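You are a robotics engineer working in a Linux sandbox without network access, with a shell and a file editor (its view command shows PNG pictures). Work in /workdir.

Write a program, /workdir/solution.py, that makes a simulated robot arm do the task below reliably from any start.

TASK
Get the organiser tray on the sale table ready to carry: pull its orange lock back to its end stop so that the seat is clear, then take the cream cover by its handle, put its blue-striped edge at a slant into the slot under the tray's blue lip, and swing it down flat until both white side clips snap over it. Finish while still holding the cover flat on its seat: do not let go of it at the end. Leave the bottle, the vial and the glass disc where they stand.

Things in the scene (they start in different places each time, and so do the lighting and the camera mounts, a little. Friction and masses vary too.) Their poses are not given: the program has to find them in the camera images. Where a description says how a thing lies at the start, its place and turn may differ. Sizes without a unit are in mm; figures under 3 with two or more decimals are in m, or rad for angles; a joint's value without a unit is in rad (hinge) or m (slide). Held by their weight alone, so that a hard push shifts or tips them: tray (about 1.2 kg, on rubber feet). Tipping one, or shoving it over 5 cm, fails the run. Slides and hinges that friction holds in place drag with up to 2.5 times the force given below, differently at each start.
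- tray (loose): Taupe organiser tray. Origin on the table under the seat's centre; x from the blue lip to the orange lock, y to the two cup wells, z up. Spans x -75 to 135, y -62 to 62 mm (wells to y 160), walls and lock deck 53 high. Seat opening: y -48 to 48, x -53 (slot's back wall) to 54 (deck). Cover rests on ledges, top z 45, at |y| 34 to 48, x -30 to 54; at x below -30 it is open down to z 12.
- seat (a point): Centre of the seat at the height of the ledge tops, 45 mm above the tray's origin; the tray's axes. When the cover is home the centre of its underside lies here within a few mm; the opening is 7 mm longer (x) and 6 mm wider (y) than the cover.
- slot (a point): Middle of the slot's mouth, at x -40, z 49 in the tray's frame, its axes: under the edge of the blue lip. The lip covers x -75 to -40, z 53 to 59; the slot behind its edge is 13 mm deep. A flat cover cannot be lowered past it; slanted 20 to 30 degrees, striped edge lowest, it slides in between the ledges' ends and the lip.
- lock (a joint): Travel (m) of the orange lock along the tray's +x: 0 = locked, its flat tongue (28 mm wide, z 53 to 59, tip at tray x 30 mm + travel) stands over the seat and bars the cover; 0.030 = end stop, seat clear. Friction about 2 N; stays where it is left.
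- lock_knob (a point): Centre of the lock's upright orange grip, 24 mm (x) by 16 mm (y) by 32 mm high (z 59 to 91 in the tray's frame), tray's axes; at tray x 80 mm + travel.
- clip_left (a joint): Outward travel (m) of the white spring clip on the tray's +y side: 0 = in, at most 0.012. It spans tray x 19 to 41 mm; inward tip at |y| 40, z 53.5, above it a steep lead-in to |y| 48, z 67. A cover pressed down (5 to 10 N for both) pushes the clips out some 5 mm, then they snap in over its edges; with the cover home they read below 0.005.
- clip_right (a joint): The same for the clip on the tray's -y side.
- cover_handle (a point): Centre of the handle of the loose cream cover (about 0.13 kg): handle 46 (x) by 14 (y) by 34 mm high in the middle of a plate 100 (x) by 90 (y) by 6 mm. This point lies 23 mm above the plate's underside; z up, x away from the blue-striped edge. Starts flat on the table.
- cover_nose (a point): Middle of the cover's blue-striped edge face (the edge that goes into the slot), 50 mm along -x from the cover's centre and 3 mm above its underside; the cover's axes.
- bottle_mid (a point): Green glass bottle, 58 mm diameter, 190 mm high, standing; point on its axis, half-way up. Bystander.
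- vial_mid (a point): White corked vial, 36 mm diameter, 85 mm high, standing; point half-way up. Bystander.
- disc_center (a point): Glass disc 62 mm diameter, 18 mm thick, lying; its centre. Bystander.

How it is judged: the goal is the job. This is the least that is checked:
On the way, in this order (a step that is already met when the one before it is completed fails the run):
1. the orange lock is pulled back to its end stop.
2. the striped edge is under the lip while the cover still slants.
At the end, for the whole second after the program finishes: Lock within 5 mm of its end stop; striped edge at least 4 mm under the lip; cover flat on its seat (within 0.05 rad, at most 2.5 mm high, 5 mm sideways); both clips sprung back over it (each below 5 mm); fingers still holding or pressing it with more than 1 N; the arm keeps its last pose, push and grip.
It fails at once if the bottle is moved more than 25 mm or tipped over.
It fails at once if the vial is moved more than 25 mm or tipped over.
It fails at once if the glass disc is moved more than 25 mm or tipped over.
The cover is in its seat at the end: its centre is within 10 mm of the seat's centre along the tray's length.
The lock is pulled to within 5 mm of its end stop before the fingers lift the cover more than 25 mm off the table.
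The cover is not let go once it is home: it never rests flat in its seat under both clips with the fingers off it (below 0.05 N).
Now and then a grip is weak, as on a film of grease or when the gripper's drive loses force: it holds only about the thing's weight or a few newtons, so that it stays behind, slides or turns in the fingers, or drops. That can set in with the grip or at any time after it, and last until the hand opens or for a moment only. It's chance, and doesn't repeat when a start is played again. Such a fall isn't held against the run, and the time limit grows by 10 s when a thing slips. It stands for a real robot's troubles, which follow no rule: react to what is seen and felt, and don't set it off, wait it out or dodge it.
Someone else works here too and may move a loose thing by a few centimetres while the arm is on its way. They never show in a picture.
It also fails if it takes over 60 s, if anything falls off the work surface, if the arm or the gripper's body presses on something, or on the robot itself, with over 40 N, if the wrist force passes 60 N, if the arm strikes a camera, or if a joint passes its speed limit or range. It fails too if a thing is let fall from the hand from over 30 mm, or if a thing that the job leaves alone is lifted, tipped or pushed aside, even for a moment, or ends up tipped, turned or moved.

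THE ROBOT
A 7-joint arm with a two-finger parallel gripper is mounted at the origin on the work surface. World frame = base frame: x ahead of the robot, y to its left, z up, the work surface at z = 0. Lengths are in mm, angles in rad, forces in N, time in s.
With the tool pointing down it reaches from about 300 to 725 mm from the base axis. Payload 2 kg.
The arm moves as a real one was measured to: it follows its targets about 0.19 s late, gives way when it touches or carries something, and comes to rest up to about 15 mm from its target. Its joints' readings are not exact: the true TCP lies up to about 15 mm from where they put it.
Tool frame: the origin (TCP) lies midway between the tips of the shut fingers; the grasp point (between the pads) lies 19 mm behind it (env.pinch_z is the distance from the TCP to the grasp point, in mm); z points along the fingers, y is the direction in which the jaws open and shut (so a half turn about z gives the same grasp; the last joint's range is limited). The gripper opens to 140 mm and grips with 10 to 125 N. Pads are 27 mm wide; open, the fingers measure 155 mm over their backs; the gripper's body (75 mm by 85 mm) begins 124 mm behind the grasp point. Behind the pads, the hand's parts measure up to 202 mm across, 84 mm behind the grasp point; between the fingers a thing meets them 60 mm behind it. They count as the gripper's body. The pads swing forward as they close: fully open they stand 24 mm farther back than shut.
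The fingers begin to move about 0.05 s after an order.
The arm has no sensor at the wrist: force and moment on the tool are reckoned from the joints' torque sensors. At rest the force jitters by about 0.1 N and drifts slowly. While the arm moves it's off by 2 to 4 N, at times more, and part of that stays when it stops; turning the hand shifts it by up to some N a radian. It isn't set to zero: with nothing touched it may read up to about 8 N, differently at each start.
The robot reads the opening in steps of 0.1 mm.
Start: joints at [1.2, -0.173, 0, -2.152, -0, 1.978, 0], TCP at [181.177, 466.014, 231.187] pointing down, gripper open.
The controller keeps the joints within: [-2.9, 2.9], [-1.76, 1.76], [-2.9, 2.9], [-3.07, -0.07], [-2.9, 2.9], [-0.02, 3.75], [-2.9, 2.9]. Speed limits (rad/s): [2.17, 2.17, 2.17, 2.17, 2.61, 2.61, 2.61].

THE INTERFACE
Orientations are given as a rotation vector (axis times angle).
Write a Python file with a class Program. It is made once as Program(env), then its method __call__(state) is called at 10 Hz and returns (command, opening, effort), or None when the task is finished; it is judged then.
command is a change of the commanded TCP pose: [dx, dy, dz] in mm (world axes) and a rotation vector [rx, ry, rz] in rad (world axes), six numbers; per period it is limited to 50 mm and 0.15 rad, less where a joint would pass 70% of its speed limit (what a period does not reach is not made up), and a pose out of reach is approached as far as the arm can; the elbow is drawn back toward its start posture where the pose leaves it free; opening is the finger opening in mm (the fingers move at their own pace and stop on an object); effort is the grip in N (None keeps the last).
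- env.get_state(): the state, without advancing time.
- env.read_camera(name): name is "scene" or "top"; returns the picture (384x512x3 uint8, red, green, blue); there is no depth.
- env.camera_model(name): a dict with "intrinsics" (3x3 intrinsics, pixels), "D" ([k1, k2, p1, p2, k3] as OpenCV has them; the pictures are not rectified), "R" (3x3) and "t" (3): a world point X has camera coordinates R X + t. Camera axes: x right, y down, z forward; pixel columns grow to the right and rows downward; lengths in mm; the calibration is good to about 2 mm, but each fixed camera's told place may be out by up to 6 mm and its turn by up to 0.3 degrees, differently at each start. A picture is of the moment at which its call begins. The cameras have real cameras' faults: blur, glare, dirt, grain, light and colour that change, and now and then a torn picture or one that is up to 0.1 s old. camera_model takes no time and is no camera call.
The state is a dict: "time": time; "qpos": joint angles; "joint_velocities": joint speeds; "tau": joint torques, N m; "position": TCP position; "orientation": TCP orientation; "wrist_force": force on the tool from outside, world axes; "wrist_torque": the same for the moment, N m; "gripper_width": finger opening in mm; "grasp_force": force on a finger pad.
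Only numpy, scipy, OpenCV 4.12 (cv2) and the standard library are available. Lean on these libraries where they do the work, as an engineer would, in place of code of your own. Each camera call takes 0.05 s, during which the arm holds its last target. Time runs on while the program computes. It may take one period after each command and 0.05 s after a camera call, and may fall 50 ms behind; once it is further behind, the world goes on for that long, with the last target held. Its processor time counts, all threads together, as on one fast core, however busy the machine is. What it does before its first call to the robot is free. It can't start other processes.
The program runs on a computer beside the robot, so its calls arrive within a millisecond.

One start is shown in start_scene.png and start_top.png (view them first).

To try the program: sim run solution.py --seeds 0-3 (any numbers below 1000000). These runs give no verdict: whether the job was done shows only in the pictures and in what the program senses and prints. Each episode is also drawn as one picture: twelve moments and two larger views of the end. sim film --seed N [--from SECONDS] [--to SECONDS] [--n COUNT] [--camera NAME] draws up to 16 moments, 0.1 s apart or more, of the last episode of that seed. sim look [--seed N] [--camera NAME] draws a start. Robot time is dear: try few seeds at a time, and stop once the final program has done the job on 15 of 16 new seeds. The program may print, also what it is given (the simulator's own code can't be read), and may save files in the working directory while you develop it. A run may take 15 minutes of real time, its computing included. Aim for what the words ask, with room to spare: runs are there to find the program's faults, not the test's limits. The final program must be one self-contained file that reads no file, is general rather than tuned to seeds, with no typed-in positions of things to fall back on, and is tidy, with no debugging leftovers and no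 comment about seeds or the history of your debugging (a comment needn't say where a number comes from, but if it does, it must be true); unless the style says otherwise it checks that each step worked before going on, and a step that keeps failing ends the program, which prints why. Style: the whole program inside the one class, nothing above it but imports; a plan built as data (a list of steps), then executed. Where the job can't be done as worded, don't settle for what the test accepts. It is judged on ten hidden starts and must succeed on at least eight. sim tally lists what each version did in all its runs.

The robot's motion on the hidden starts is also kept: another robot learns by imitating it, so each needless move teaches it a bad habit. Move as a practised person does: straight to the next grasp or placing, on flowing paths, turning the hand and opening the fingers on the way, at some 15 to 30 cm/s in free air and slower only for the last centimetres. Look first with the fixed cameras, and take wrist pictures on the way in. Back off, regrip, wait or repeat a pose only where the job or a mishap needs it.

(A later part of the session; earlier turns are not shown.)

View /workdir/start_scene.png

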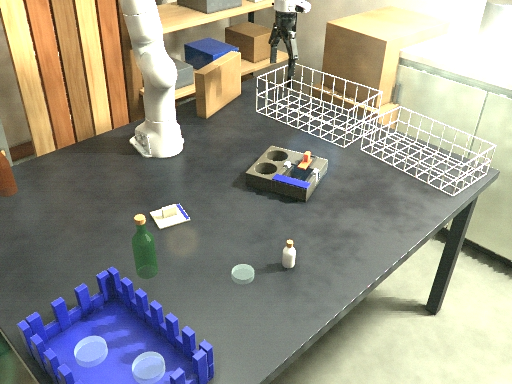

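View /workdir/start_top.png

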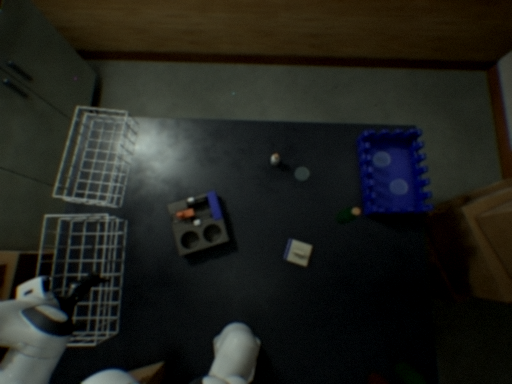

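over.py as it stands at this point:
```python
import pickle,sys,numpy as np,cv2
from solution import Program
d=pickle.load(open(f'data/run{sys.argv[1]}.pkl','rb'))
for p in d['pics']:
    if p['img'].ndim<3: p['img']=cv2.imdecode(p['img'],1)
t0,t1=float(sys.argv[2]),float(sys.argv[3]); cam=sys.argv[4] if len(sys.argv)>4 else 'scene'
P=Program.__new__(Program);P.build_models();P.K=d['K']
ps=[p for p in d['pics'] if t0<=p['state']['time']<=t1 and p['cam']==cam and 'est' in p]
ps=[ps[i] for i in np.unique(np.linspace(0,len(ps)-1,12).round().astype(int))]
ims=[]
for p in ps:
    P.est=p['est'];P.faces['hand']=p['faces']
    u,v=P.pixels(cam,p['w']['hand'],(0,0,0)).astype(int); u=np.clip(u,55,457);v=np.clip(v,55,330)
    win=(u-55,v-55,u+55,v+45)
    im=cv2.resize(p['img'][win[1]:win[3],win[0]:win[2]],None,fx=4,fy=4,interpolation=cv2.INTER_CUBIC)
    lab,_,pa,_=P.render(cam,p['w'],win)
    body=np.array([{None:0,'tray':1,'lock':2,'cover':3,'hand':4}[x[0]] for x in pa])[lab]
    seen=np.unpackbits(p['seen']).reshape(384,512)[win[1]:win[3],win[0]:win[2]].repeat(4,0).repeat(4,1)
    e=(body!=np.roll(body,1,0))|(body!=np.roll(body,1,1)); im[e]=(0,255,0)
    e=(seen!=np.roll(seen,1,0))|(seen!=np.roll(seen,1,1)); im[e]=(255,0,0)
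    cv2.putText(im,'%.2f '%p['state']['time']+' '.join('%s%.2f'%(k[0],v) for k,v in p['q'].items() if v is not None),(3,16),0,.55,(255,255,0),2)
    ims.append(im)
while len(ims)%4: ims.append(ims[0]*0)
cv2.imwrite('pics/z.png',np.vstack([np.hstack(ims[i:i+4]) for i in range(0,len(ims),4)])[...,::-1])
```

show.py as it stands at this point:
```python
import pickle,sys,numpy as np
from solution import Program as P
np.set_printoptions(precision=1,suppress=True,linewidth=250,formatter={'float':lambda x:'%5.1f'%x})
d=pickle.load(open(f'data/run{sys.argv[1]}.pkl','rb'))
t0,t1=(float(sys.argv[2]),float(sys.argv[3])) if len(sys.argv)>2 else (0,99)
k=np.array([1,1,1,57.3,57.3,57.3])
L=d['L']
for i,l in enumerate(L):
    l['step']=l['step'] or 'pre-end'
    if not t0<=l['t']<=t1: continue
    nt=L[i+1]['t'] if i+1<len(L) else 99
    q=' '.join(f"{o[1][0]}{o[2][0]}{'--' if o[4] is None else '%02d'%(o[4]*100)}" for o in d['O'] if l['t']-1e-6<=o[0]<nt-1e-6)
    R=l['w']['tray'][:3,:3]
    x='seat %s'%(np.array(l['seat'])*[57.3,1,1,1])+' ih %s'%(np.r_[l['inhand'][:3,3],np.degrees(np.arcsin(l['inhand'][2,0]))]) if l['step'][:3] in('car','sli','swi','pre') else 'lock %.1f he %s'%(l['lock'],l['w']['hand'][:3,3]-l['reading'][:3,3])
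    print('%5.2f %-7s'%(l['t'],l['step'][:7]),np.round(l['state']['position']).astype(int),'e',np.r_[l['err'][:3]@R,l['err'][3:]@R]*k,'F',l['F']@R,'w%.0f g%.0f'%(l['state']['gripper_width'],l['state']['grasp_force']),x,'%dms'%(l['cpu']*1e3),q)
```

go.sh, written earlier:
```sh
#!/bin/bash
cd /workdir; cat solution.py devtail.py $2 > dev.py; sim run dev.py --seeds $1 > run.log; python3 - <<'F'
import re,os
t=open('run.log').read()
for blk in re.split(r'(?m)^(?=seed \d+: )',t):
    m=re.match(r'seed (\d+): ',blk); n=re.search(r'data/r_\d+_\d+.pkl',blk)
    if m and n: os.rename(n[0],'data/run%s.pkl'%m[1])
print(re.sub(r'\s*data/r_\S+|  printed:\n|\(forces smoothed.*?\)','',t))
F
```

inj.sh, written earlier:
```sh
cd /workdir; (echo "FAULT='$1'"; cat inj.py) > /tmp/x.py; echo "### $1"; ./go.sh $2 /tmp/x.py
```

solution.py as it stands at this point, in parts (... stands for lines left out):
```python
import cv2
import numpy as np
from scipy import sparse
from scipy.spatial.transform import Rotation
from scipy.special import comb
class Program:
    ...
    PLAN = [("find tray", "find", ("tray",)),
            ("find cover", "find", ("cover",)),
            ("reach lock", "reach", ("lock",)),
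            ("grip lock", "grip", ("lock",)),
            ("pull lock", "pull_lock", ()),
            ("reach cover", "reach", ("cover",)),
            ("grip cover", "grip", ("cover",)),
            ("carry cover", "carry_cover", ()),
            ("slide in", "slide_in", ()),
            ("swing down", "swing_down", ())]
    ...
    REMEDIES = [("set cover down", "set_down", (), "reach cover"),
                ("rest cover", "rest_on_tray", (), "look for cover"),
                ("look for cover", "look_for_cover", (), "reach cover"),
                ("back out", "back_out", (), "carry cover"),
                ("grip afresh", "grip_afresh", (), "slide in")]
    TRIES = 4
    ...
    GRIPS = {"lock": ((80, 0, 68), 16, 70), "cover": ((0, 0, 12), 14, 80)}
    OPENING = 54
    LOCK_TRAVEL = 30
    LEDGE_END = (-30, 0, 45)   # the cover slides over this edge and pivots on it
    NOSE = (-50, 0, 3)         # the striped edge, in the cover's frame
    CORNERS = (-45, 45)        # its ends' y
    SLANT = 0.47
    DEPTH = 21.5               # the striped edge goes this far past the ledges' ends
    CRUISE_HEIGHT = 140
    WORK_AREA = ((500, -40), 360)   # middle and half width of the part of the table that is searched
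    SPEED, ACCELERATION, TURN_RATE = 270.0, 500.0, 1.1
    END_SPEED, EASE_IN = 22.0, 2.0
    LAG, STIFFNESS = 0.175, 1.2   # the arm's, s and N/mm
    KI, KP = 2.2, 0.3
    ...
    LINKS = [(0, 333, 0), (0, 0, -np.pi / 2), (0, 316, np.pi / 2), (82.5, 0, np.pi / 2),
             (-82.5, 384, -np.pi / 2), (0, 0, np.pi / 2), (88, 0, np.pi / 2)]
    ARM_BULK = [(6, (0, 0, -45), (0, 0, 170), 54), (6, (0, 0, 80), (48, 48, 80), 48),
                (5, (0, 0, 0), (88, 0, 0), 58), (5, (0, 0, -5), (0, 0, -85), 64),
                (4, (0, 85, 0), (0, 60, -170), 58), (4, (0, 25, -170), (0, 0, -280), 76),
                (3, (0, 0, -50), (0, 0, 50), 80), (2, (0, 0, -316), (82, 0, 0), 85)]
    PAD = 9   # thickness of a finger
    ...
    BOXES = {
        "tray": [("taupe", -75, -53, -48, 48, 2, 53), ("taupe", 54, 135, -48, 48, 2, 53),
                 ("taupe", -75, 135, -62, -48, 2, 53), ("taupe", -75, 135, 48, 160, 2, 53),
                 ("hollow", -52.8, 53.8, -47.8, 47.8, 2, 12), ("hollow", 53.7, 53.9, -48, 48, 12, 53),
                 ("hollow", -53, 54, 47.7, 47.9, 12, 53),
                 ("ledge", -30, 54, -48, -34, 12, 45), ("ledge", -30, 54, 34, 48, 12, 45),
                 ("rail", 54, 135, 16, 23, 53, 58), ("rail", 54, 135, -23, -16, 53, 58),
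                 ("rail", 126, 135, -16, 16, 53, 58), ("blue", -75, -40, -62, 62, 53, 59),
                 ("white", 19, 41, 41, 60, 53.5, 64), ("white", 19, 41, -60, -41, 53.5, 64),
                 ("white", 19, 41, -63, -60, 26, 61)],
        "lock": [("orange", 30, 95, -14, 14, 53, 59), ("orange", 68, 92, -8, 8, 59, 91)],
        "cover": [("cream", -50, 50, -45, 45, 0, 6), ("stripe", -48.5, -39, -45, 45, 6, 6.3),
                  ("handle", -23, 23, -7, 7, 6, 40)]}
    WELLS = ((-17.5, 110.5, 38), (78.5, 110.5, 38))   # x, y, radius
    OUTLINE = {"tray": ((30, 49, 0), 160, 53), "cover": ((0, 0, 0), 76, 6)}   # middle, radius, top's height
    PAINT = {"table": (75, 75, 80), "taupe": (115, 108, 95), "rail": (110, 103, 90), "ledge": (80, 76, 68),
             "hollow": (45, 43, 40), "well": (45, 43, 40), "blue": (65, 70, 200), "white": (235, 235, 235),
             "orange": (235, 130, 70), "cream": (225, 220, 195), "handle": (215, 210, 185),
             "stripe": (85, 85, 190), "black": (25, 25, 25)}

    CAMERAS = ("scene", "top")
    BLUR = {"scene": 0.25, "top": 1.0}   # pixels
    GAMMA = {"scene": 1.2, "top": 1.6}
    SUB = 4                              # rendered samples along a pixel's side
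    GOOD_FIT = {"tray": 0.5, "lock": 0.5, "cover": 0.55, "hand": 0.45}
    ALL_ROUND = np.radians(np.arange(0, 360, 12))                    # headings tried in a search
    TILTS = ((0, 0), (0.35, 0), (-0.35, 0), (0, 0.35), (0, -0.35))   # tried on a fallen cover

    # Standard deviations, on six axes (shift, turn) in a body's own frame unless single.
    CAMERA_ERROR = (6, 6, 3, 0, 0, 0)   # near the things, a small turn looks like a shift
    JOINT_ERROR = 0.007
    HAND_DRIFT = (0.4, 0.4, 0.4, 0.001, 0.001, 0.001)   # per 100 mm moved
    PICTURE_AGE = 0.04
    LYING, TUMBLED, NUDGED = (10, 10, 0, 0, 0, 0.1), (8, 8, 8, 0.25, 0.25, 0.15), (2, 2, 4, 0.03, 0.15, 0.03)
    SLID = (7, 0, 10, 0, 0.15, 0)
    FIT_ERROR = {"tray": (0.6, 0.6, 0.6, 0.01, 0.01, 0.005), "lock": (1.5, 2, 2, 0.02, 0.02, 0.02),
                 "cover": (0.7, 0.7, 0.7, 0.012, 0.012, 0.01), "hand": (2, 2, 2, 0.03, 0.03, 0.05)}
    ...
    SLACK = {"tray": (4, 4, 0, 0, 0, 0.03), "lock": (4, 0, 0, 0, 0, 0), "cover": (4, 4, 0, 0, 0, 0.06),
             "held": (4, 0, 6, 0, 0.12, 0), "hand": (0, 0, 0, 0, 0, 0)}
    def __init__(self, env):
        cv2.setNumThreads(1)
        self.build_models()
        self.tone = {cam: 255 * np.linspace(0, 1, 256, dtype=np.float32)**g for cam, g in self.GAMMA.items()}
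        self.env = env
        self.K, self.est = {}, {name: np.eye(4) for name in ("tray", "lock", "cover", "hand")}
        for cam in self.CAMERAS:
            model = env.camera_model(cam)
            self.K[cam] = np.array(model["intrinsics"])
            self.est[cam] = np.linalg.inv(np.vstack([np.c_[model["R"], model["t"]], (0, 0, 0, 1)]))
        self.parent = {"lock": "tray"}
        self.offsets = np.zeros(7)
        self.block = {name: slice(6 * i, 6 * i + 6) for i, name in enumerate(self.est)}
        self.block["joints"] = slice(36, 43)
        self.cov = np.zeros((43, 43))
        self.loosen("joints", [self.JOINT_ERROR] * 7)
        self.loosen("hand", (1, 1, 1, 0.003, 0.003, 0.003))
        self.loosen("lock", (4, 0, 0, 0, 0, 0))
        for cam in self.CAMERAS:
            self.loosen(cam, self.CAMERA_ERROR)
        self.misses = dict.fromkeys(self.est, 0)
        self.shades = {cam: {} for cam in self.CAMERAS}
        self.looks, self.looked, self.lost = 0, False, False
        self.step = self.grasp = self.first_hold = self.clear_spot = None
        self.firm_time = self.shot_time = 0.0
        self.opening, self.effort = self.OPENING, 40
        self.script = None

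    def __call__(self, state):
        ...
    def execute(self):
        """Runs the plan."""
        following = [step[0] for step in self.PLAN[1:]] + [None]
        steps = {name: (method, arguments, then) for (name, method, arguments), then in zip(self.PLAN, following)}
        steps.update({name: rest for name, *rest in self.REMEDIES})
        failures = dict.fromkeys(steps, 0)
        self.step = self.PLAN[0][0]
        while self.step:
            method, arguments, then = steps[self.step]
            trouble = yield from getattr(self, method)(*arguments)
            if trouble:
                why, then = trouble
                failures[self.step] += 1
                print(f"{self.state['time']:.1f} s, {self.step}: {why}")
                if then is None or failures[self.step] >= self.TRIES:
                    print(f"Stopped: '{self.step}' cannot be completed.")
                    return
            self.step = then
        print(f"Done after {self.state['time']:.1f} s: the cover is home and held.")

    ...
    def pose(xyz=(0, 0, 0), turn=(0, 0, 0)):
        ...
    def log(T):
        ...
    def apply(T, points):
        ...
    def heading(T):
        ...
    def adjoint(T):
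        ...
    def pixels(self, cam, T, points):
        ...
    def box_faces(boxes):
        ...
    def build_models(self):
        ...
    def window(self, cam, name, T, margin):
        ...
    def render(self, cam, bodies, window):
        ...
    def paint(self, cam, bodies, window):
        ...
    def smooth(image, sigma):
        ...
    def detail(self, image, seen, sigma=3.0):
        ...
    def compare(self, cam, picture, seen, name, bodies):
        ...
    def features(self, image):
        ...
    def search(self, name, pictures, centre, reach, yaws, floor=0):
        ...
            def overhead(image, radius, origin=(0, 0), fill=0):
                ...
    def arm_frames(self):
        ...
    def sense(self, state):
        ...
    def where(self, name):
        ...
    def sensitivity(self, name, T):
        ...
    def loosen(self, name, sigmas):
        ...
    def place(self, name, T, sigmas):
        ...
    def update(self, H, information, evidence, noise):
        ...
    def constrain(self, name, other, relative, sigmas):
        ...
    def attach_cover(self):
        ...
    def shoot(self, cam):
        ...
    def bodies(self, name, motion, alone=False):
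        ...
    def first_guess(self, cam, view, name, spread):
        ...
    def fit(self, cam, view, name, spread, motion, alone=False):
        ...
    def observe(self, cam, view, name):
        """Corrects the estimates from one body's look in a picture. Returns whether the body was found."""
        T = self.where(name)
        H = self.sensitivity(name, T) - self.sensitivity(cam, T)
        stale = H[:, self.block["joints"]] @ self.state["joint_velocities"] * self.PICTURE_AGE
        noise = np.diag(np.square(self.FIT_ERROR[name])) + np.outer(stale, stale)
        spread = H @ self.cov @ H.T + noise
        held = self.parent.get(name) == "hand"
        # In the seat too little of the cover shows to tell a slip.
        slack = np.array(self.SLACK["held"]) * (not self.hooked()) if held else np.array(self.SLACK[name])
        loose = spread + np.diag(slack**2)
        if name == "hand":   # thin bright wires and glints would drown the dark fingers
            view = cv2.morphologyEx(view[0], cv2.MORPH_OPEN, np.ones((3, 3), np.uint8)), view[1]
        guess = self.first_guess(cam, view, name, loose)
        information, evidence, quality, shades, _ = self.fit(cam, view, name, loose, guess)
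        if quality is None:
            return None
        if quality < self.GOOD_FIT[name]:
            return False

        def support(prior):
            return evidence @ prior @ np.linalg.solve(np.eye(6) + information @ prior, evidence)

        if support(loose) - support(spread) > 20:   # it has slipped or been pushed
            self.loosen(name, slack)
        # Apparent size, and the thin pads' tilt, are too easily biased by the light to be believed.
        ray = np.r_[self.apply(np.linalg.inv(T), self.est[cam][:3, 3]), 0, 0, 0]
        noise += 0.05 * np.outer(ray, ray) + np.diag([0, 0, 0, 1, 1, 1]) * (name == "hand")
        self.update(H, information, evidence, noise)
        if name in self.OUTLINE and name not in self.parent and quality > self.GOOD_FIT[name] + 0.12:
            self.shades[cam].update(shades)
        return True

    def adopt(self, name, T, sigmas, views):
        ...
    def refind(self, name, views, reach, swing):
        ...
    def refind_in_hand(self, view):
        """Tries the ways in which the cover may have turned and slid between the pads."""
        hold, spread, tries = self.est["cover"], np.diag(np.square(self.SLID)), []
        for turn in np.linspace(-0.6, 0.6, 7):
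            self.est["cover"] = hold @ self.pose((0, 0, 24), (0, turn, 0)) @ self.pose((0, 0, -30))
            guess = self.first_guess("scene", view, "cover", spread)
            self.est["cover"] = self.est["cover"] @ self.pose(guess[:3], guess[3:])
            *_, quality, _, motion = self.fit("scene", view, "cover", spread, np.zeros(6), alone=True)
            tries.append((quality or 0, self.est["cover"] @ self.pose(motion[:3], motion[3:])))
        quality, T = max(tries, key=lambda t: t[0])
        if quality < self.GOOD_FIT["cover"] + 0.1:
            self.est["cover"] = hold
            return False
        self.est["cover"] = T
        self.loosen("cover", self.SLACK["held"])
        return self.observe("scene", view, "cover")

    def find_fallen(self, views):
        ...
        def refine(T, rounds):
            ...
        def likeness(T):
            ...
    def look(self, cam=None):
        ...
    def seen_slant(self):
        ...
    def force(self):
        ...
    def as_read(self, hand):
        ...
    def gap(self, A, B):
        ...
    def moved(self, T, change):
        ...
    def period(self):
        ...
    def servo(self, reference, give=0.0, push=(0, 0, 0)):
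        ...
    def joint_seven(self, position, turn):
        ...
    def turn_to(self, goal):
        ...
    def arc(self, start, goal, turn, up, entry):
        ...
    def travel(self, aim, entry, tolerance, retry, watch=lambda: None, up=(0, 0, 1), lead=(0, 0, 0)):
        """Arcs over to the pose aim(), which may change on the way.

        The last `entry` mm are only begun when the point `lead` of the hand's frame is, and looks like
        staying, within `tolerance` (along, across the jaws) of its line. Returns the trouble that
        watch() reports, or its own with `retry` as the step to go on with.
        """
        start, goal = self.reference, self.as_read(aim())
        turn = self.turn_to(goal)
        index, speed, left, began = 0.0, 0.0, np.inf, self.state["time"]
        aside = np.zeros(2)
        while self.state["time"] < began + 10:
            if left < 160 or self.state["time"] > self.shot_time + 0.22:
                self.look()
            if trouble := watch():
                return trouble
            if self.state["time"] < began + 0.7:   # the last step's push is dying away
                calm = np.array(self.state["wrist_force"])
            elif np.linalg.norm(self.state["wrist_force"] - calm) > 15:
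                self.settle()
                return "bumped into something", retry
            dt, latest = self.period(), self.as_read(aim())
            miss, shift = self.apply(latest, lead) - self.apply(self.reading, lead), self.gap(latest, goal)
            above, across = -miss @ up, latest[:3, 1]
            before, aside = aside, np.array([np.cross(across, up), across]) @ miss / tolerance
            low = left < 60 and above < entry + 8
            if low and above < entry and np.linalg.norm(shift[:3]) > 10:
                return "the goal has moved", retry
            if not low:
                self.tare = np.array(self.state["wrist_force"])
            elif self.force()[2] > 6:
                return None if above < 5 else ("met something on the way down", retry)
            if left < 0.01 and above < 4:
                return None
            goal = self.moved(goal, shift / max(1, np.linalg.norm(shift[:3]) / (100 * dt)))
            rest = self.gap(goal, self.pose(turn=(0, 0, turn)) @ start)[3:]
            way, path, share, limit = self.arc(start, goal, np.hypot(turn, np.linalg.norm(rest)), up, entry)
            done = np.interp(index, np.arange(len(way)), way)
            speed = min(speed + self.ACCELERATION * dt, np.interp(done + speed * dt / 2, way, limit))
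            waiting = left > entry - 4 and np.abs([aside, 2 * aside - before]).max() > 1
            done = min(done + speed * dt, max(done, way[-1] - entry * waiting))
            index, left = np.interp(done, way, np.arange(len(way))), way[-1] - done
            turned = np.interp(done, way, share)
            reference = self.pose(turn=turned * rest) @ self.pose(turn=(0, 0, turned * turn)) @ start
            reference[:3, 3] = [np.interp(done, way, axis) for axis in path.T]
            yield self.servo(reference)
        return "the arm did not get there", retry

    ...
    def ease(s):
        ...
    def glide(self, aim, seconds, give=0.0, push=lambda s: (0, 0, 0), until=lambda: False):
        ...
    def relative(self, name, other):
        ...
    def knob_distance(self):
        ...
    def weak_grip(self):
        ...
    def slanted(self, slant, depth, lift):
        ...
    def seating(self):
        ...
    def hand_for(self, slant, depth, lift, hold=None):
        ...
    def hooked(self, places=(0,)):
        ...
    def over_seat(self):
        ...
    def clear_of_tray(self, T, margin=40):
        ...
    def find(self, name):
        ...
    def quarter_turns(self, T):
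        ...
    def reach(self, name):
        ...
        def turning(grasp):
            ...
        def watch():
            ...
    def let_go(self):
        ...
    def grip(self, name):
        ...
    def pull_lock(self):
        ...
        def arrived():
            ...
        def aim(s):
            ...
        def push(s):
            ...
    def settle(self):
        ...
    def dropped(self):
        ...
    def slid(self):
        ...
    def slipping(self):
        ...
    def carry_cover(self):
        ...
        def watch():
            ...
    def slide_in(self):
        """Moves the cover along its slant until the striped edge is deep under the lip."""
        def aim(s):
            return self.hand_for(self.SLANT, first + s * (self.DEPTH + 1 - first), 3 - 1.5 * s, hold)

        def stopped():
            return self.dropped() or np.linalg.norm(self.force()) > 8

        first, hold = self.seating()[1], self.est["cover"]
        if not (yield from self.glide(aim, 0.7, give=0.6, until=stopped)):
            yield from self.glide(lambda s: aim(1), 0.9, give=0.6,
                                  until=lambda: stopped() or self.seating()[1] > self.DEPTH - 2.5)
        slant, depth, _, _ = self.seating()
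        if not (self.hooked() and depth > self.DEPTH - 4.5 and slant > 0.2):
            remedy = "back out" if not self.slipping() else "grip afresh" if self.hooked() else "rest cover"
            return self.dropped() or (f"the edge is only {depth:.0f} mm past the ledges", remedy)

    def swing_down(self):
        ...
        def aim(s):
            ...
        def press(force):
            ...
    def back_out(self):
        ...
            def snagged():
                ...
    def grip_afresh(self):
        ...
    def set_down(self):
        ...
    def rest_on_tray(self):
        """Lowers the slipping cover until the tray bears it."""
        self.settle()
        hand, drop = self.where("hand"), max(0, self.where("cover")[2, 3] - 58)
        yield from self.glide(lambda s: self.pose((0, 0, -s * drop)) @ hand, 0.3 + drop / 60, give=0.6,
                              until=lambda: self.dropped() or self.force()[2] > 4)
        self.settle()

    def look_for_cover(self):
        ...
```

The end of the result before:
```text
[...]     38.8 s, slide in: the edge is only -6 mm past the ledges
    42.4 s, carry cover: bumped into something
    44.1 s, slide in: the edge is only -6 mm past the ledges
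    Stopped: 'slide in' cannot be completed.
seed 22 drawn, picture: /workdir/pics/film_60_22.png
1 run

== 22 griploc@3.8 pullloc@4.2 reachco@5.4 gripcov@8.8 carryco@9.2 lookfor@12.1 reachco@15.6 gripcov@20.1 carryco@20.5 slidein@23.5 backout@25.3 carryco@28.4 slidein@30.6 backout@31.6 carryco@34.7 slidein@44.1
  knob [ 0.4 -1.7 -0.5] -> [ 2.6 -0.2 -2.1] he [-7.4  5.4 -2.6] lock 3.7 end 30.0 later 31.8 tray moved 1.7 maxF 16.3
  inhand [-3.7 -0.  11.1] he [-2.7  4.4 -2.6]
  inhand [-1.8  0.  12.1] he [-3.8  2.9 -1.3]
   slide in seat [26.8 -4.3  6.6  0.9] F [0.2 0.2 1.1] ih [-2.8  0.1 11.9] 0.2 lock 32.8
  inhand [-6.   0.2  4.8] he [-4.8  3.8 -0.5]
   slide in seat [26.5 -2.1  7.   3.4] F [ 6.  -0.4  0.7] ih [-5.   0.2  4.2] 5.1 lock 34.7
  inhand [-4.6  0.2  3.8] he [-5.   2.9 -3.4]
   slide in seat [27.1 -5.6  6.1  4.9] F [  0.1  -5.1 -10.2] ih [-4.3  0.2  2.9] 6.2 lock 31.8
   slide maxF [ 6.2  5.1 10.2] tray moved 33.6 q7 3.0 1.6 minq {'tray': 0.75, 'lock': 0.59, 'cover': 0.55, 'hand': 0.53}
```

```bash
cd /workdir && python3 over.py 22 19 31.6; python3 show.py 22 22.5 31.6 | cut -c1-200
```

View /workdir/pics/z.png

```text
22.64 carry c [516 108  95] e [ -3.2  -3.4  -1.3  -0.9   0.5  -0.0] F [ -0.0  -0.1   0.7] w11 g79 seat [ 27.2 -11.0  13.8   4.2] ih [ -2.8   0.1  12.4  -0.1] 50ms st82 sl75 sc71 sh70
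22.79 carry c [519 108  94] e [ -2.9   0.1  -2.0  -0.3   0.3  -0.1] F [  0.4  -0.1   0.9] w11 g79 seat [ 27.1 -10.6  13.3   0.3] ih [ -2.8   0.1  12.4  -0.1] 29ms tt-- tl-- tc--
22.94 carry c [521 107  94] e [ -1.5   1.7  -2.3  -0.1   0.2  -0.0] F [  0.1   0.2   0.9] w11 g79 seat [ 27.0  -8.7  14.3  -1.3] ih [ -2.4   0.1  12.2  -0.1] 48ms st80 sl68 sc72 sh74
23.09 carry c [521 105  94] e [  0.3   1.5  -2.0  -0.0   0.2   0.0] F [  0.2  -0.4   0.6] w11 g79 seat [ 26.9  -7.2  15.1  -0.9] ih [ -2.6   0.1  12.1   0.0] 50ms st82 sl78 sc70 sh72
23.24 carry c [521 104  93] e [  1.1   0.6  -1.2  -0.1   0.2   0.1] F [  0.3  -0.1   0.9] w11 g79 seat [ 27.0  -6.4  14.5  -0.2] ih [ -2.6   0.1  12.1   0.0] 28ms tt-- tl-- tc--
23.39 carry c [521 105  90] e [  0.3   0.1  -1.6   0.0   0.1   0.0] F [ -0.0   0.1   1.4] w11 g79 seat [ 27.0  -5.9  11.4   0.1] ih [ -2.7   0.1  12.0   0.1] 56ms st80 sl74 sc69 sh73
23.54 slide i [520 106  84] e [ -0.4  -0.4  -0.1  -0.0   0.1  -0.0] F [  0.2   0.2   1.1] w11 g79 seat [ 26.8  -4.3   6.6   0.9] ih [ -2.8   0.1  11.9   0.2] 51ms st81 sl74 sc63 sh73
23.69 slide i [520 106  81] e [ -0.8  -0.4   1.6  -0.1   0.0  -0.0] F [  0.3   0.4   1.2] w11 g79 seat [ 26.8  -2.9   3.2   0.9] ih [ -2.8   0.1  11.9   0.2] 29ms tt-- tl-- tc--
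23.84 slide i [520 104  79] e [ -0.5  -0.9   1.7  -0.1  -0.0  -0.1] F [  0.8  -0.4   1.2] w11 g79 seat [ 22.8  -2.7  11.7   0.9] ih [ -5.8   0.1   6.4   4.2] 53ms st81 sl70 sc61 sh74
23.99 slide i [520  99  77] e [ -0.4  -0.9   0.5  -0.0  -0.0   0.0] F [  0.4  -0.1   1.6] w11 g79 seat [ 22.8   1.3  12.8   1.0] ih [ -7.0   0.1   5.8   4.2] 49ms st78 sl59 sc59 sh70
24.14 slide i [520  93  75] e [  0.2  -1.4  -0.7   0.0   0.0   0.1] F [  0.4   0.1   1.2] w11 g79 seat [ 22.9   8.0  12.8   1.8] ih [ -7.0   0.1   5.8   4.2] 40ms tt97 tl-- tc--
24.29 slide i [520  89  72] e [ -0.5  -1.8  -0.8   0.1   0.2   0.1] F [  2.0   0.1   1.9] w11 g79 seat [ 23.3  12.5  11.1   2.1] ih [ -6.8   0.1   6.0   4.0] 45ms st78 sl68 sc65 sh67
24.44 slide i [520  89  70] e [ -3.4  -2.8  -0.7   0.1   0.4  -0.1] F [  1.9  -0.2   2.0] w11 g79 seat [ 23.5  13.5   9.2   2.7] ih [ -6.7   0.1   6.1   4.0] 46ms st78 sl66 sc66 sh65
24.59 slide i [520  89  69] e [ -4.2  -2.7  -0.3   0.0   0.4  -0.1] F [  1.7   0.1   2.0] w11 g79 seat [ 23.5  13.7   8.5   2.9] ih [ -6.7   0.1   6.1   4.0] 44ms tt90 tl93 tc--
24.74 slide i [520  89  69] e [ -3.7  -2.0   0.1   0.0   0.4  -0.1] F [  2.2   0.7   2.3] w11 g79 seat [ 23.6  13.9   8.2   2.6] ih [ -6.7   0.1   6.2   4.0] 47ms st78 sl66 sc65 sh66
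24.89 slide i [520  89  69] e [ -3.5  -1.5   0.2   0.0   0.5  -0.0] F [  2.6   1.2   2.3] w11 g79 seat [ 23.7  14.1   8.1   2.3] ih [ -6.7   0.1   6.1   3.9] 51ms st77 sl61 sc62 sh67
25.04 slide i [520  89  69] e [ -3.4  -1.1   0.2   0.0   0.6  -0.0] F [  2.7   1.5   2.2] w11 g78 seat [ 23.7  14.1   8.0   2.1] ih [ -6.7   0.1   6.1   3.9] 39ms tt82 tl87 tc--
25.19 slide i [521  89  69] e [ -3.4  -0.6   0.1   0.0   0.6   0.0] F [  2.6   2.0   1.9] w11 g78 seat [ 23.8  14.3   8.0   1.9] ih [ -6.6   0.1   6.0   3.9] 49ms st77 sl61 sc62 sh67
25.34 back ou [521  89  69] e [  1.5   1.1   1.1   0.0   0.0   0.0] F [  2.6   1.9   1.8] w11 g78 lock 34.8 he [ -5.1   4.1  -0.1] 52ms st77 sl62 sc61 sh67
25.49 back ou [521  89  69] e [  1.3   1.0   0.7   0.0   0.0  -0.0] F [  2.2   1.7   1.3] w11 g78 lock 34.3 he [ -5.1   4.1  -0.1] 32ms tt79 tl86 tc--
25.64 back ou [521  90  69] e [ -0.7   0.4   0.4   0.0   0.0  -0.0] F [  0.4   0.5   1.4] w11 g79 lock 34.6 he [ -5.1   4.1  -0.2] 52ms st77 sl61 sc61 sh67
25.79 back ou [521  90  70] e [ -1.2   0.1  -0.2   0.0   0.0   0.0] F [  0.6   0.1   1.3] w11 g79 lock 34.9 he [ -5.0   4.1  -0.2] 53ms st77 sl59 sc63 sh70
25.94 back ou [521  90  69] e [ -0.7   0.0  -0.2   0.1  -0.1   0.1] F [  0.4  -0.0   1.6] w11 g79 lock 34.5 he [ -5.0   4.1  -0.2] 32ms tt82 tl84 tc--
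26.09 back ou [521  90  68] e [  0.7   0.6   1.1   0.2  -0.2   0.2] F [  0.9   0.7   3.5] w11 g79 lock 34.8 he [ -5.0   4.1  -0.2] 48ms st77 sl59 sc59 sh69
26.24 back ou [522  89  68] e [  1.5   1.3   1.0   0.4  -0.4   0.3] F [  0.6   1.2   4.2] w11 g79 lock 35.1 he [ -5.0   4.1  -0.3] 47ms st76 sl60 sc56 sh65
26.39 back ou [522  89  68] e [  1.8   1.4   0.8   0.4  -0.5   0.4] F [  0.3   1.7   5.0] w11 g79 lock 34.8 he [ -5.0   4.1  -0.3] 33ms tt77 tl82 tc--
26.54 back ou [522  89  68] e [  2.0   0.5   0.3   0.5  -0.6   0.4] F [  0.0   0.8   5.4] w11 g79 lock 35.2 he [ -4.9   4.0  -0.3] 51ms st77 sl59 sc57 sh67
26.69 back ou [522  89  68] e [  2.2  -0.1  -0.2   0.6  -0.6   0.4] F [ -0.3   0.4   5.8] w11 g79 lock 35.4 he [ -4.9   4.0  -0.3] 48ms st75 sl61 sc57 sh68
26.84 back ou [522  89  68] e [  2.3  -0.2  -0.5   0.5  -0.5   0.3] F [ -0.6   0.4   6.3] w11 g79 lock 35.1 he [ -4.9   4.0  -0.3] 33ms tt78 tl82 tc--
26.99 back ou [522  89  68] e [  2.1  -0.1  -0.6   0.3  -0.3   0.2] F [ -1.3   0.7   6.5] w11 g79 lock 35.3 he [ -4.8   4.0  -0.3] 47ms st75 sl58 sc57 sh67
27.14 back ou [522  89  68] e [  1.9   0.3  -0.5   0.2  -0.2   0.2] F [ -1.7   1.3   6.7] w11 g79 lock 35.6 he [ -4.8   4.0  -0.3] 57ms st75 sl59 sc57 sh67
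27.29 back ou [522  89  68] e [  2.1   0.9   0.1   0.1  -0.1   0.2] F [ -3.2   2.0   6.4] w11 g79 lock 35.1 he [ -4.8   4.0  -0.3] 39ms tt83 tl86 tc--
27.44 back ou [522  89  68] e [  3.3   1.1   1.5   0.1  -0.0   0.1] F [ -5.1   2.4   5.9] w11 g80 lock 35.3 he [ -4.8   3.9  -0.4] 52ms st74 sl57 sc52 sh65
27.59 back ou [522  90  69] e [  5.2   0.4   2.6   0.2  -0.0   0.0] F [ -6.1   1.1   4.3] w11 g80 lock 35.5 he [ -4.7   3.9  -0.4] 68ms st74 sl60 sc56 sh61
27.74 back ou [522  94  69] e [  5.2   1.0   4.1   0.3   0.1  -0.4] F [ -5.8   0.9   4.1] w11 g80 lock 35.3 he [ -4.8   3.9  -0.4] 41ms tt83 tl88 tc--
27.89 back ou [522  99  70] e [  3.2   1.6   4.6   0.4   0.1  -0.9] F [ -6.0   0.7   3.6] w11 g80 lock 35.5 he [ -4.8   3.8  -0.4] 76ms st73 sl71 sc57 sh65
28.04 back ou [523 103  71] e [  1.0   2.2   4.0   0.4   0.2  -1.0] F [ -6.5   1.0   3.1] w11 g80 lock 35.6 he [ -4.8   3.8  -0.5] 136ms st73 sl67 sc53 sh64
28.26 back ou [523 107  74] e [  1.0   1.6   1.8   0.2   0.2  -0.6] F [ -5.8   0.5   3.9] w11 g80 lock 35.3 he [ -4.8   3.8  -0.5] 46ms tt81 tl83 tc--
28.41 carry c [523 110  76] e [  3.3   1.4  -2.0   0.1   0.2  -0.3] F [  0.0   0.0   0.0] w11 g80 seat [ 27.2  -0.9   6.6  -1.8] ih [ -6.0   0.2   4.8   4.2] 111ms st72 sl60 sc52 sh66
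28.61 carry c [523 112  77] e [  2.4   1.9  -2.5   0.0   0.2  -0.1] F [  0.3   0.0  -0.8] w11 g80 seat [ 27.2  -2.7   6.5  -2.3] ih [ -6.0   0.2   4.8   4.2] 118ms st74 sl49 sc43 sh67
28.82 carry c [523 121  86] e [ -6.5   2.6   5.2  -0.1   0.5   0.1] F [  5.0   0.1  -3.3] w11 g79 seat [ 27.4 -14.5  10.2  -2.6] ih [ -6.0   0.2   4.8   4.2] 35ms tt90 tl95 tc--
28.97 carry c [523 124  89] e [-11.0   3.4   1.6  -0.0   0.5   0.0] F [  5.7  -0.6  -2.5] w11 g79 seat [ 27.4 -15.8  10.7  -2.3] ih [ -5.6   0.2   4.6   4.3] 53ms st76 sl45 sc55 sh63
29.12 carry c [522 124  88] e [-11.7   1.9  -1.8  -0.2   0.6   0.1] F [  5.5  -0.3  -2.3] w11 g79 seat [ 27.3 -15.1   9.5  -0.8] ih [ -5.5   0.2   4.5   4.4] 53ms st76 sl58 sc59 sh68
29.27 carry c [521 124  87] e [ -9.7   0.9  -2.1  -0.3   0.5   0.1] F [  5.5  -0.3  -2.1] w11 g79 seat [ 27.3 -14.5   9.4  -0.3] ih [ -5.5   0.2   4.5   4.4] 40ms tt93 tl97 tc--
29.42 carry c [522 121  87] e [ -6.0   0.8  -1.0  -0.3   0.4   0.3] F [  5.2  -0.2  -2.4] w11 g79 seat [ 27.2 -12.0  10.5  -0.5] ih [ -5.3   0.2   4.5   4.5] 55ms st77 sl72 sc61 sh70
29.57 carry c [522 118  87] e [ -3.0   1.1  -0.7  -0.3   0.4   0.6] F [  5.5   0.0  -2.9] w11 g79 seat [ 27.0  -9.1  11.7  -0.7] ih [ -5.2   0.2   4.5   4.6] 54ms st76 sl76 sc64 sh71
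29.72 carry c [523 117  87] e [ -1.5   1.2  -0.5  -0.3   0.3   0.7] F [  5.4  -0.1  -2.8] w11 g79 seat [ 27.0  -7.7  12.3  -0.6] ih [ -5.2   0.2   4.5   4.6] 34ms tt83 tl90 tc--
29.87 carry c [521 117  86] e [ -1.4  -0.6  -2.2  -0.4   0.2   0.5] F [  5.1   0.0  -2.9] w11 g79 seat [ 27.0  -7.0  11.0   1.1] ih [ -5.1   0.2   4.4   4.7] 52ms st77 sl77 sc67 sh68
30.02 carry c [517 117  83] e [ -1.9  -3.8  -4.2  -0.5   0.2   0.1] F [  5.6  -1.5  -2.3] w11 g79 seat [ 26.9  -6.3   8.8   3.9] ih [ -5.0   0.2   4.4   4.8] 55ms st78 sl73 sc69 sh63
30.17 carry c [517 117  83] e [ -1.8  -3.9  -5.9  -0.4   0.1  -0.2] F [  5.8  -1.4  -2.3] w11 g79 seat [ 26.9  -6.2   8.6   3.8] ih [ -5.0   0.2   4.4   4.8] 38ms tt81 tl88 tc--
30.32 carry c [517 116  83] e [ -1.3  -3.9  -5.7  -0.3   0.0  -0.4] F [  6.1  -1.3  -2.4] w11 g79 seat [ 26.8  -5.9   8.9   3.7] ih [ -5.0   0.2   4.3   5.0] 53ms st77 sl78 sc67 sh65
30.47 carry c [517 115  81] e [  0.1  -3.8  -3.8  -0.3  -0.1  -0.4] F [  6.0  -1.0  -2.3] w11 g79 seat [ 26.5  -4.0   8.3   3.6] ih [ -5.0   0.2   4.2   5.1] 58ms st77 sl67 sc65 sh65
30.62 slide i [518 114  79] e [  4.8  -3.7  -1.6  -0.3  -0.2  -0.3] F [  6.0  -0.4   0.7] w11 g79 seat [ 26.5  -2.1   7.0   3.4] ih [ -5.0   0.2   4.2   5.1] 32ms tt85 tl84 tc--
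30.77 slide i [518 113  79] e [  5.0  -2.8  -1.8  -0.3  -0.2  -0.1] F [  6.1   0.5   0.8] w11 g79 seat [ 26.5  -2.0   7.3   3.2] ih [ -5.0   0.2   4.1   5.2] 52ms st76 sl76 sc66 sh66
30.92 slide i [518 113  79] e [  3.1  -2.3  -2.3  -0.3  -0.1  -0.0] F [  5.9   0.8   2.1] w11 g79 seat [ 26.5  -2.1   7.4   3.0] ih [ -5.0   0.2   4.0   5.4] 49ms st76 sl74 sc65 sh67
31.07 slide i [519 112  78] e [ -0.2  -2.5  -3.8  -0.2   0.1   0.1] F [  6.2  -0.3   3.7] w11 g79 seat [ 26.7  -0.9   7.3   2.5] ih [ -5.0   0.2   4.0   5.4] 36ms tt81 tl82 tc--
31.22 slide i [520 109  77] e [ -2.7  -2.3  -5.8   0.1   0.3   0.1] F [  6.0  -1.0   3.7] w11 g79 seat [ 27.0   3.1   7.1   1.8] ih [ -5.0   0.2   4.0   5.4] 114ms st77 sl75 sc54 sh67
31.43 slide i [521 102  72] e [ -1.7  -1.5  -5.1   0.3   0.3   0.2] F [  6.2  -1.0   4.7] w11 g79 seat [ 27.0  11.3   6.7   1.1] ih [ -4.9   0.2   4.0   5.4] 53ms st75 sl65 sc65 sh66
31.57 back ou [522  99  71] e [  3.1   0.1   4.2   0.0   0.0   0.0] F [  5.2   0.1   7.0] w11 g79 lock 34.7 he [ -5.0   3.2  -3.2] 39ms tt80 tl82 tc--
```

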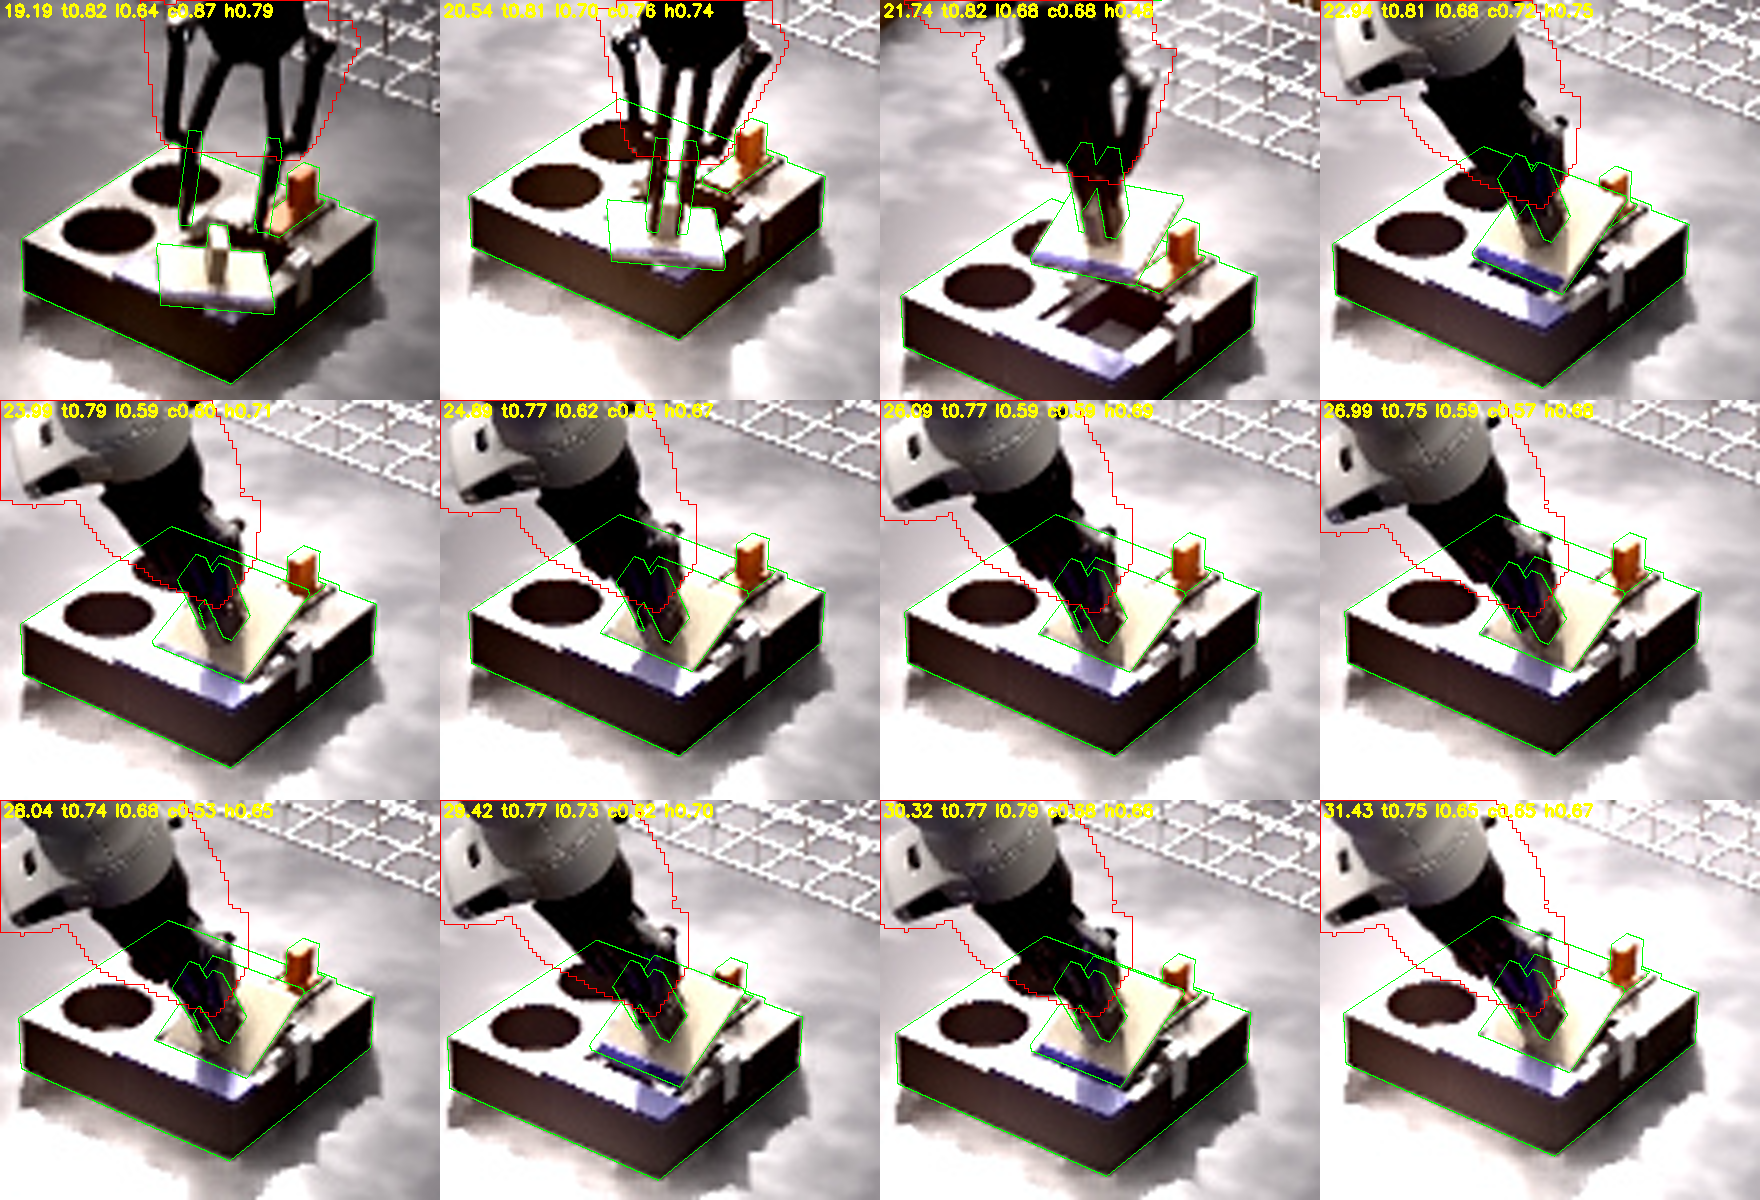

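```bash
cd /workdir && python3 - <<'E'
import pickle,numpy as np
np.set_printoptions(precision=1,suppress=True,linewidth=200)
for n in list(range(3,24)):
    d=pickle.load(open(f'data/run{n}.pkl','rb'));L=d['L']
    q=[(o[0],o[4]) for o in d['O'] if o[2]=='cover' and o[1]=='scene' and o[4] is not None]
    qs=[v for t,v in q if any(l['step'] in('carry cover','slide in') and abs(l['t']-t)<.06 for l in L)]
    print(n,'q',np.percentile(qs,[0,25,50]).round(2).tolist() if qs else None)
    for a,b in zip(L,L[1:]):
        if a['step'] in('carry cover','slide in','swing down') and b['step'] in('carry cover','slide in','swing down','set cover down','rest cover'):
            D=b['inhand'][:3,3]-a['inhand'][:3,3]
            if np.linalg.norm(D)>1.5: print('    %.2f'%b['t'],b['step'],D,'g%.0f'%b['state']['grasp_force'],[round(float(v),2) for t,v in q if abs(t-b['t'])<.06])
E
```

```text
3 q [0.74, 0.79, 0.82]
    11.80 carry cover [ 1.6 -0.   3. ] g83 [0.74]
4 q [0.73, 0.82, 0.84]
5 q [0.7, 0.78, 0.8]
6 q [0.46, 0.66, 0.72]
7 q [0.7, 0.75, 0.77]
8 q [0.62, 0.77, 0.78]
9 q [0.77, 0.8, 0.83]
10 q [0.74, 0.79, 0.81]
11 q [0.74, 0.82, 0.84]
12 q [0.76, 0.79, 0.81]
    11.65 carry cover [ 2.  0. -1.] g5 [0.89]
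13 q [0.75, 0.83, 0.85]
14 q [0.65, 0.71, 0.77]
15 q [0.71, 0.81, 0.84]
16 q [0.72, 0.78, 0.8]
    12.97 carry cover [ 2.5 -0.   3.7] g0 [0.85]
    13.12 rest cover [15.  -0.  15.9] g0 [0.37, 0.78]
17 q [0.72, 0.75, 0.78]
18 q [0.71, 0.78, 0.8]
19 q [0.81, 0.84, 0.85]
20 q [0.8, 0.84, 0.85]
21 q [0.73, 0.75, 0.78]
22 q [0.29, 0.63, 0.67]
    11.36 carry cover [-4.1  0.  -9. ] g79 [0.59]
    23.84 slide in [-3.1  0.  -5.4] g79 [0.62]
23 q [0.69, 0.77, 0.8]
```

```bash
cd /workdir && python3 - <<'E'
s=open('solution.py').read()
def rep(a,b,n=1):
    global s
    assert s.count(a)==n,(a,s.count(a)); s=s.replace(a,b)
rep('''        information, evidence, quality, shades, _ = self.fit(cam, view, name, loose, guess)''','''        information, evidence, quality, shades, motion = self.fit(cam, view, name, loose, guess)''')
rep('''        if support(loose) - support(spread) > 20:   # it has slipped or been pushed
''','''        if support(loose) - support(spread) > 20:   # it has slipped or been pushed
            if held and (quality < self.SURE_FIT or T[2, :3] @ motion[:3] > 1.5):
                return None   # glare: nothing slips upward
''')
rep('''        if quality < self.GOOD_FIT["cover"] + 0.1:
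''','''        if quality < self.SURE_FIT or self.where("hand")[2, :3] @ (T - hold)[:3, 3] > 1.5:
''')
rep('''Returns whether the body was found."""''','''Returns whether it was found, None if unknown."""''')
rep('''    ALL_ROUND =''','''    SURE_FIT = 0.65                                                  # needed to believe in a slip
    ALL_ROUND =''')
rep('low = left < 60 and above < entry + 8','low = turned > 0.5 and left < 60 and above < entry + 8')
rep('''index, speed, left, began = 0.0, 0.0, np.inf, self.state["time"]''','''index, speed, turned, left, began = 0.0, 0.0, 0.0, np.inf, self.state["time"]''')
rep('''        failures = dict.fromkeys(steps, 0)
''','''        self.failures = dict.fromkeys(steps, 0)
''')
rep('''                failures[self.step] += 1''','''                self.failures[self.step] += 1''')
rep('''or failures[self.step] >=''','''or self.failures[self.step] >=''')
rep('''            remedy = "back out" if not self.slipping() else "grip afresh" if self.hooked() else "rest cover"
''','''            if self.failures[self.step] or self.slipping() and not self.hooked():   # its pose in the hand is in doubt
                remedy = "rest cover"
            else:
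                remedy = "grip afresh" if self.slipping() else "back out"
''')
rep('''        self.script = None

''','''        self.script, self.failures = None, {}

''')
rep('"""Lowers the slipping cover until the tray bears it."""','"""Lowers the cover until the tray bears it."""')
open('solution.py','w').write(s)
E
./go.sh 22; bash inj.sh dropwall 22; python3 summ.py 22
```

```text
seed 22: ran (25.41 s, 1.96 s of it while the program computed)
  peaks : {'wrist_N': 16.39, 'joint_speed': 0.49}
    15.6 s, slide in: the edge is only 15 mm past the ledges
    19.6 s, carry cover: met something on the way down
    21.0 s, carry cover: met something on the way down
    22.4 s, carry cover: met something on the way down
    23.8 s, carry cover: bumped into something
    Stopped: 'carry cover' cannot be completed.
seed 22 drawn, picture: /workdir/pics/film_61_22.png
1 run

### dropwall
seed 22: ran (39.03 s, 2.83 s of it while the program computed)
  peaks : {'wrist_N': 18.36, 'joint_speed': 0.49}
    12.0 s, carry cover: the cover has slipped out
    21.8 s, carry cover: the cover has slid in the grip
    Done after 37.4 s: the cover is home and held.
seed 22 drawn, picture: /workdir/pics/film_62_22.png
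1 run

== 22 griploc@3.8 pullloc@4.2 reachco@5.3 gripcov@8.8 carryco@9.2 lookfor@12.0 reachco@15.4 gripcov@19.8 carryco@20.3 restcov@21.8 lookfor@23.0 reachco@26.5 gripcov@31.0 carryco@31.4 slidein@34.0 swingdo@35.7 END@37.4
  knob [ 0.7 -1.7 -0.3] -> [ 3.1 -0.2 -2. ] he [-6.8  3.8 -2.8] lock 3.6 end 30.0 later 31.0 tray moved 1.5 maxF 16.5
  inhand [-3.7  0.  11. ] he [-3.2  4.4 -3. ]
  inhand [-2.9  0.1 12.8] he [-3.1  2.8  0. ]
  inhand [-0.1  0.  10.8] he [-3.4  4.8 -0.8]
   slide in seat [27.  -3.7  4.2  3.4] F [ 0.4  0.6 -0.2] ih [-0.8  0.2  9.2] 1.0 lock 33.8
   swing down seat [27.4 18.6  1.2 -0.3] F [1.4 1.9 1. ] ih [-0.8  0.2  9.2] 1.1 lock 35.6
   None seat [-0.  20.5  1.5 -1.4] F [ 3.9  0.9 13.7] ih [-0.8  0.2  9.6] 1.0 lock 35.3
   slide maxF [1.8 2.1 2.4] tray moved 0.4 q7 3.0 1.7 minq {'tray': 0.75, 'lock': 0.54, 'cover': 0.52, 'hand': 0.43}
```

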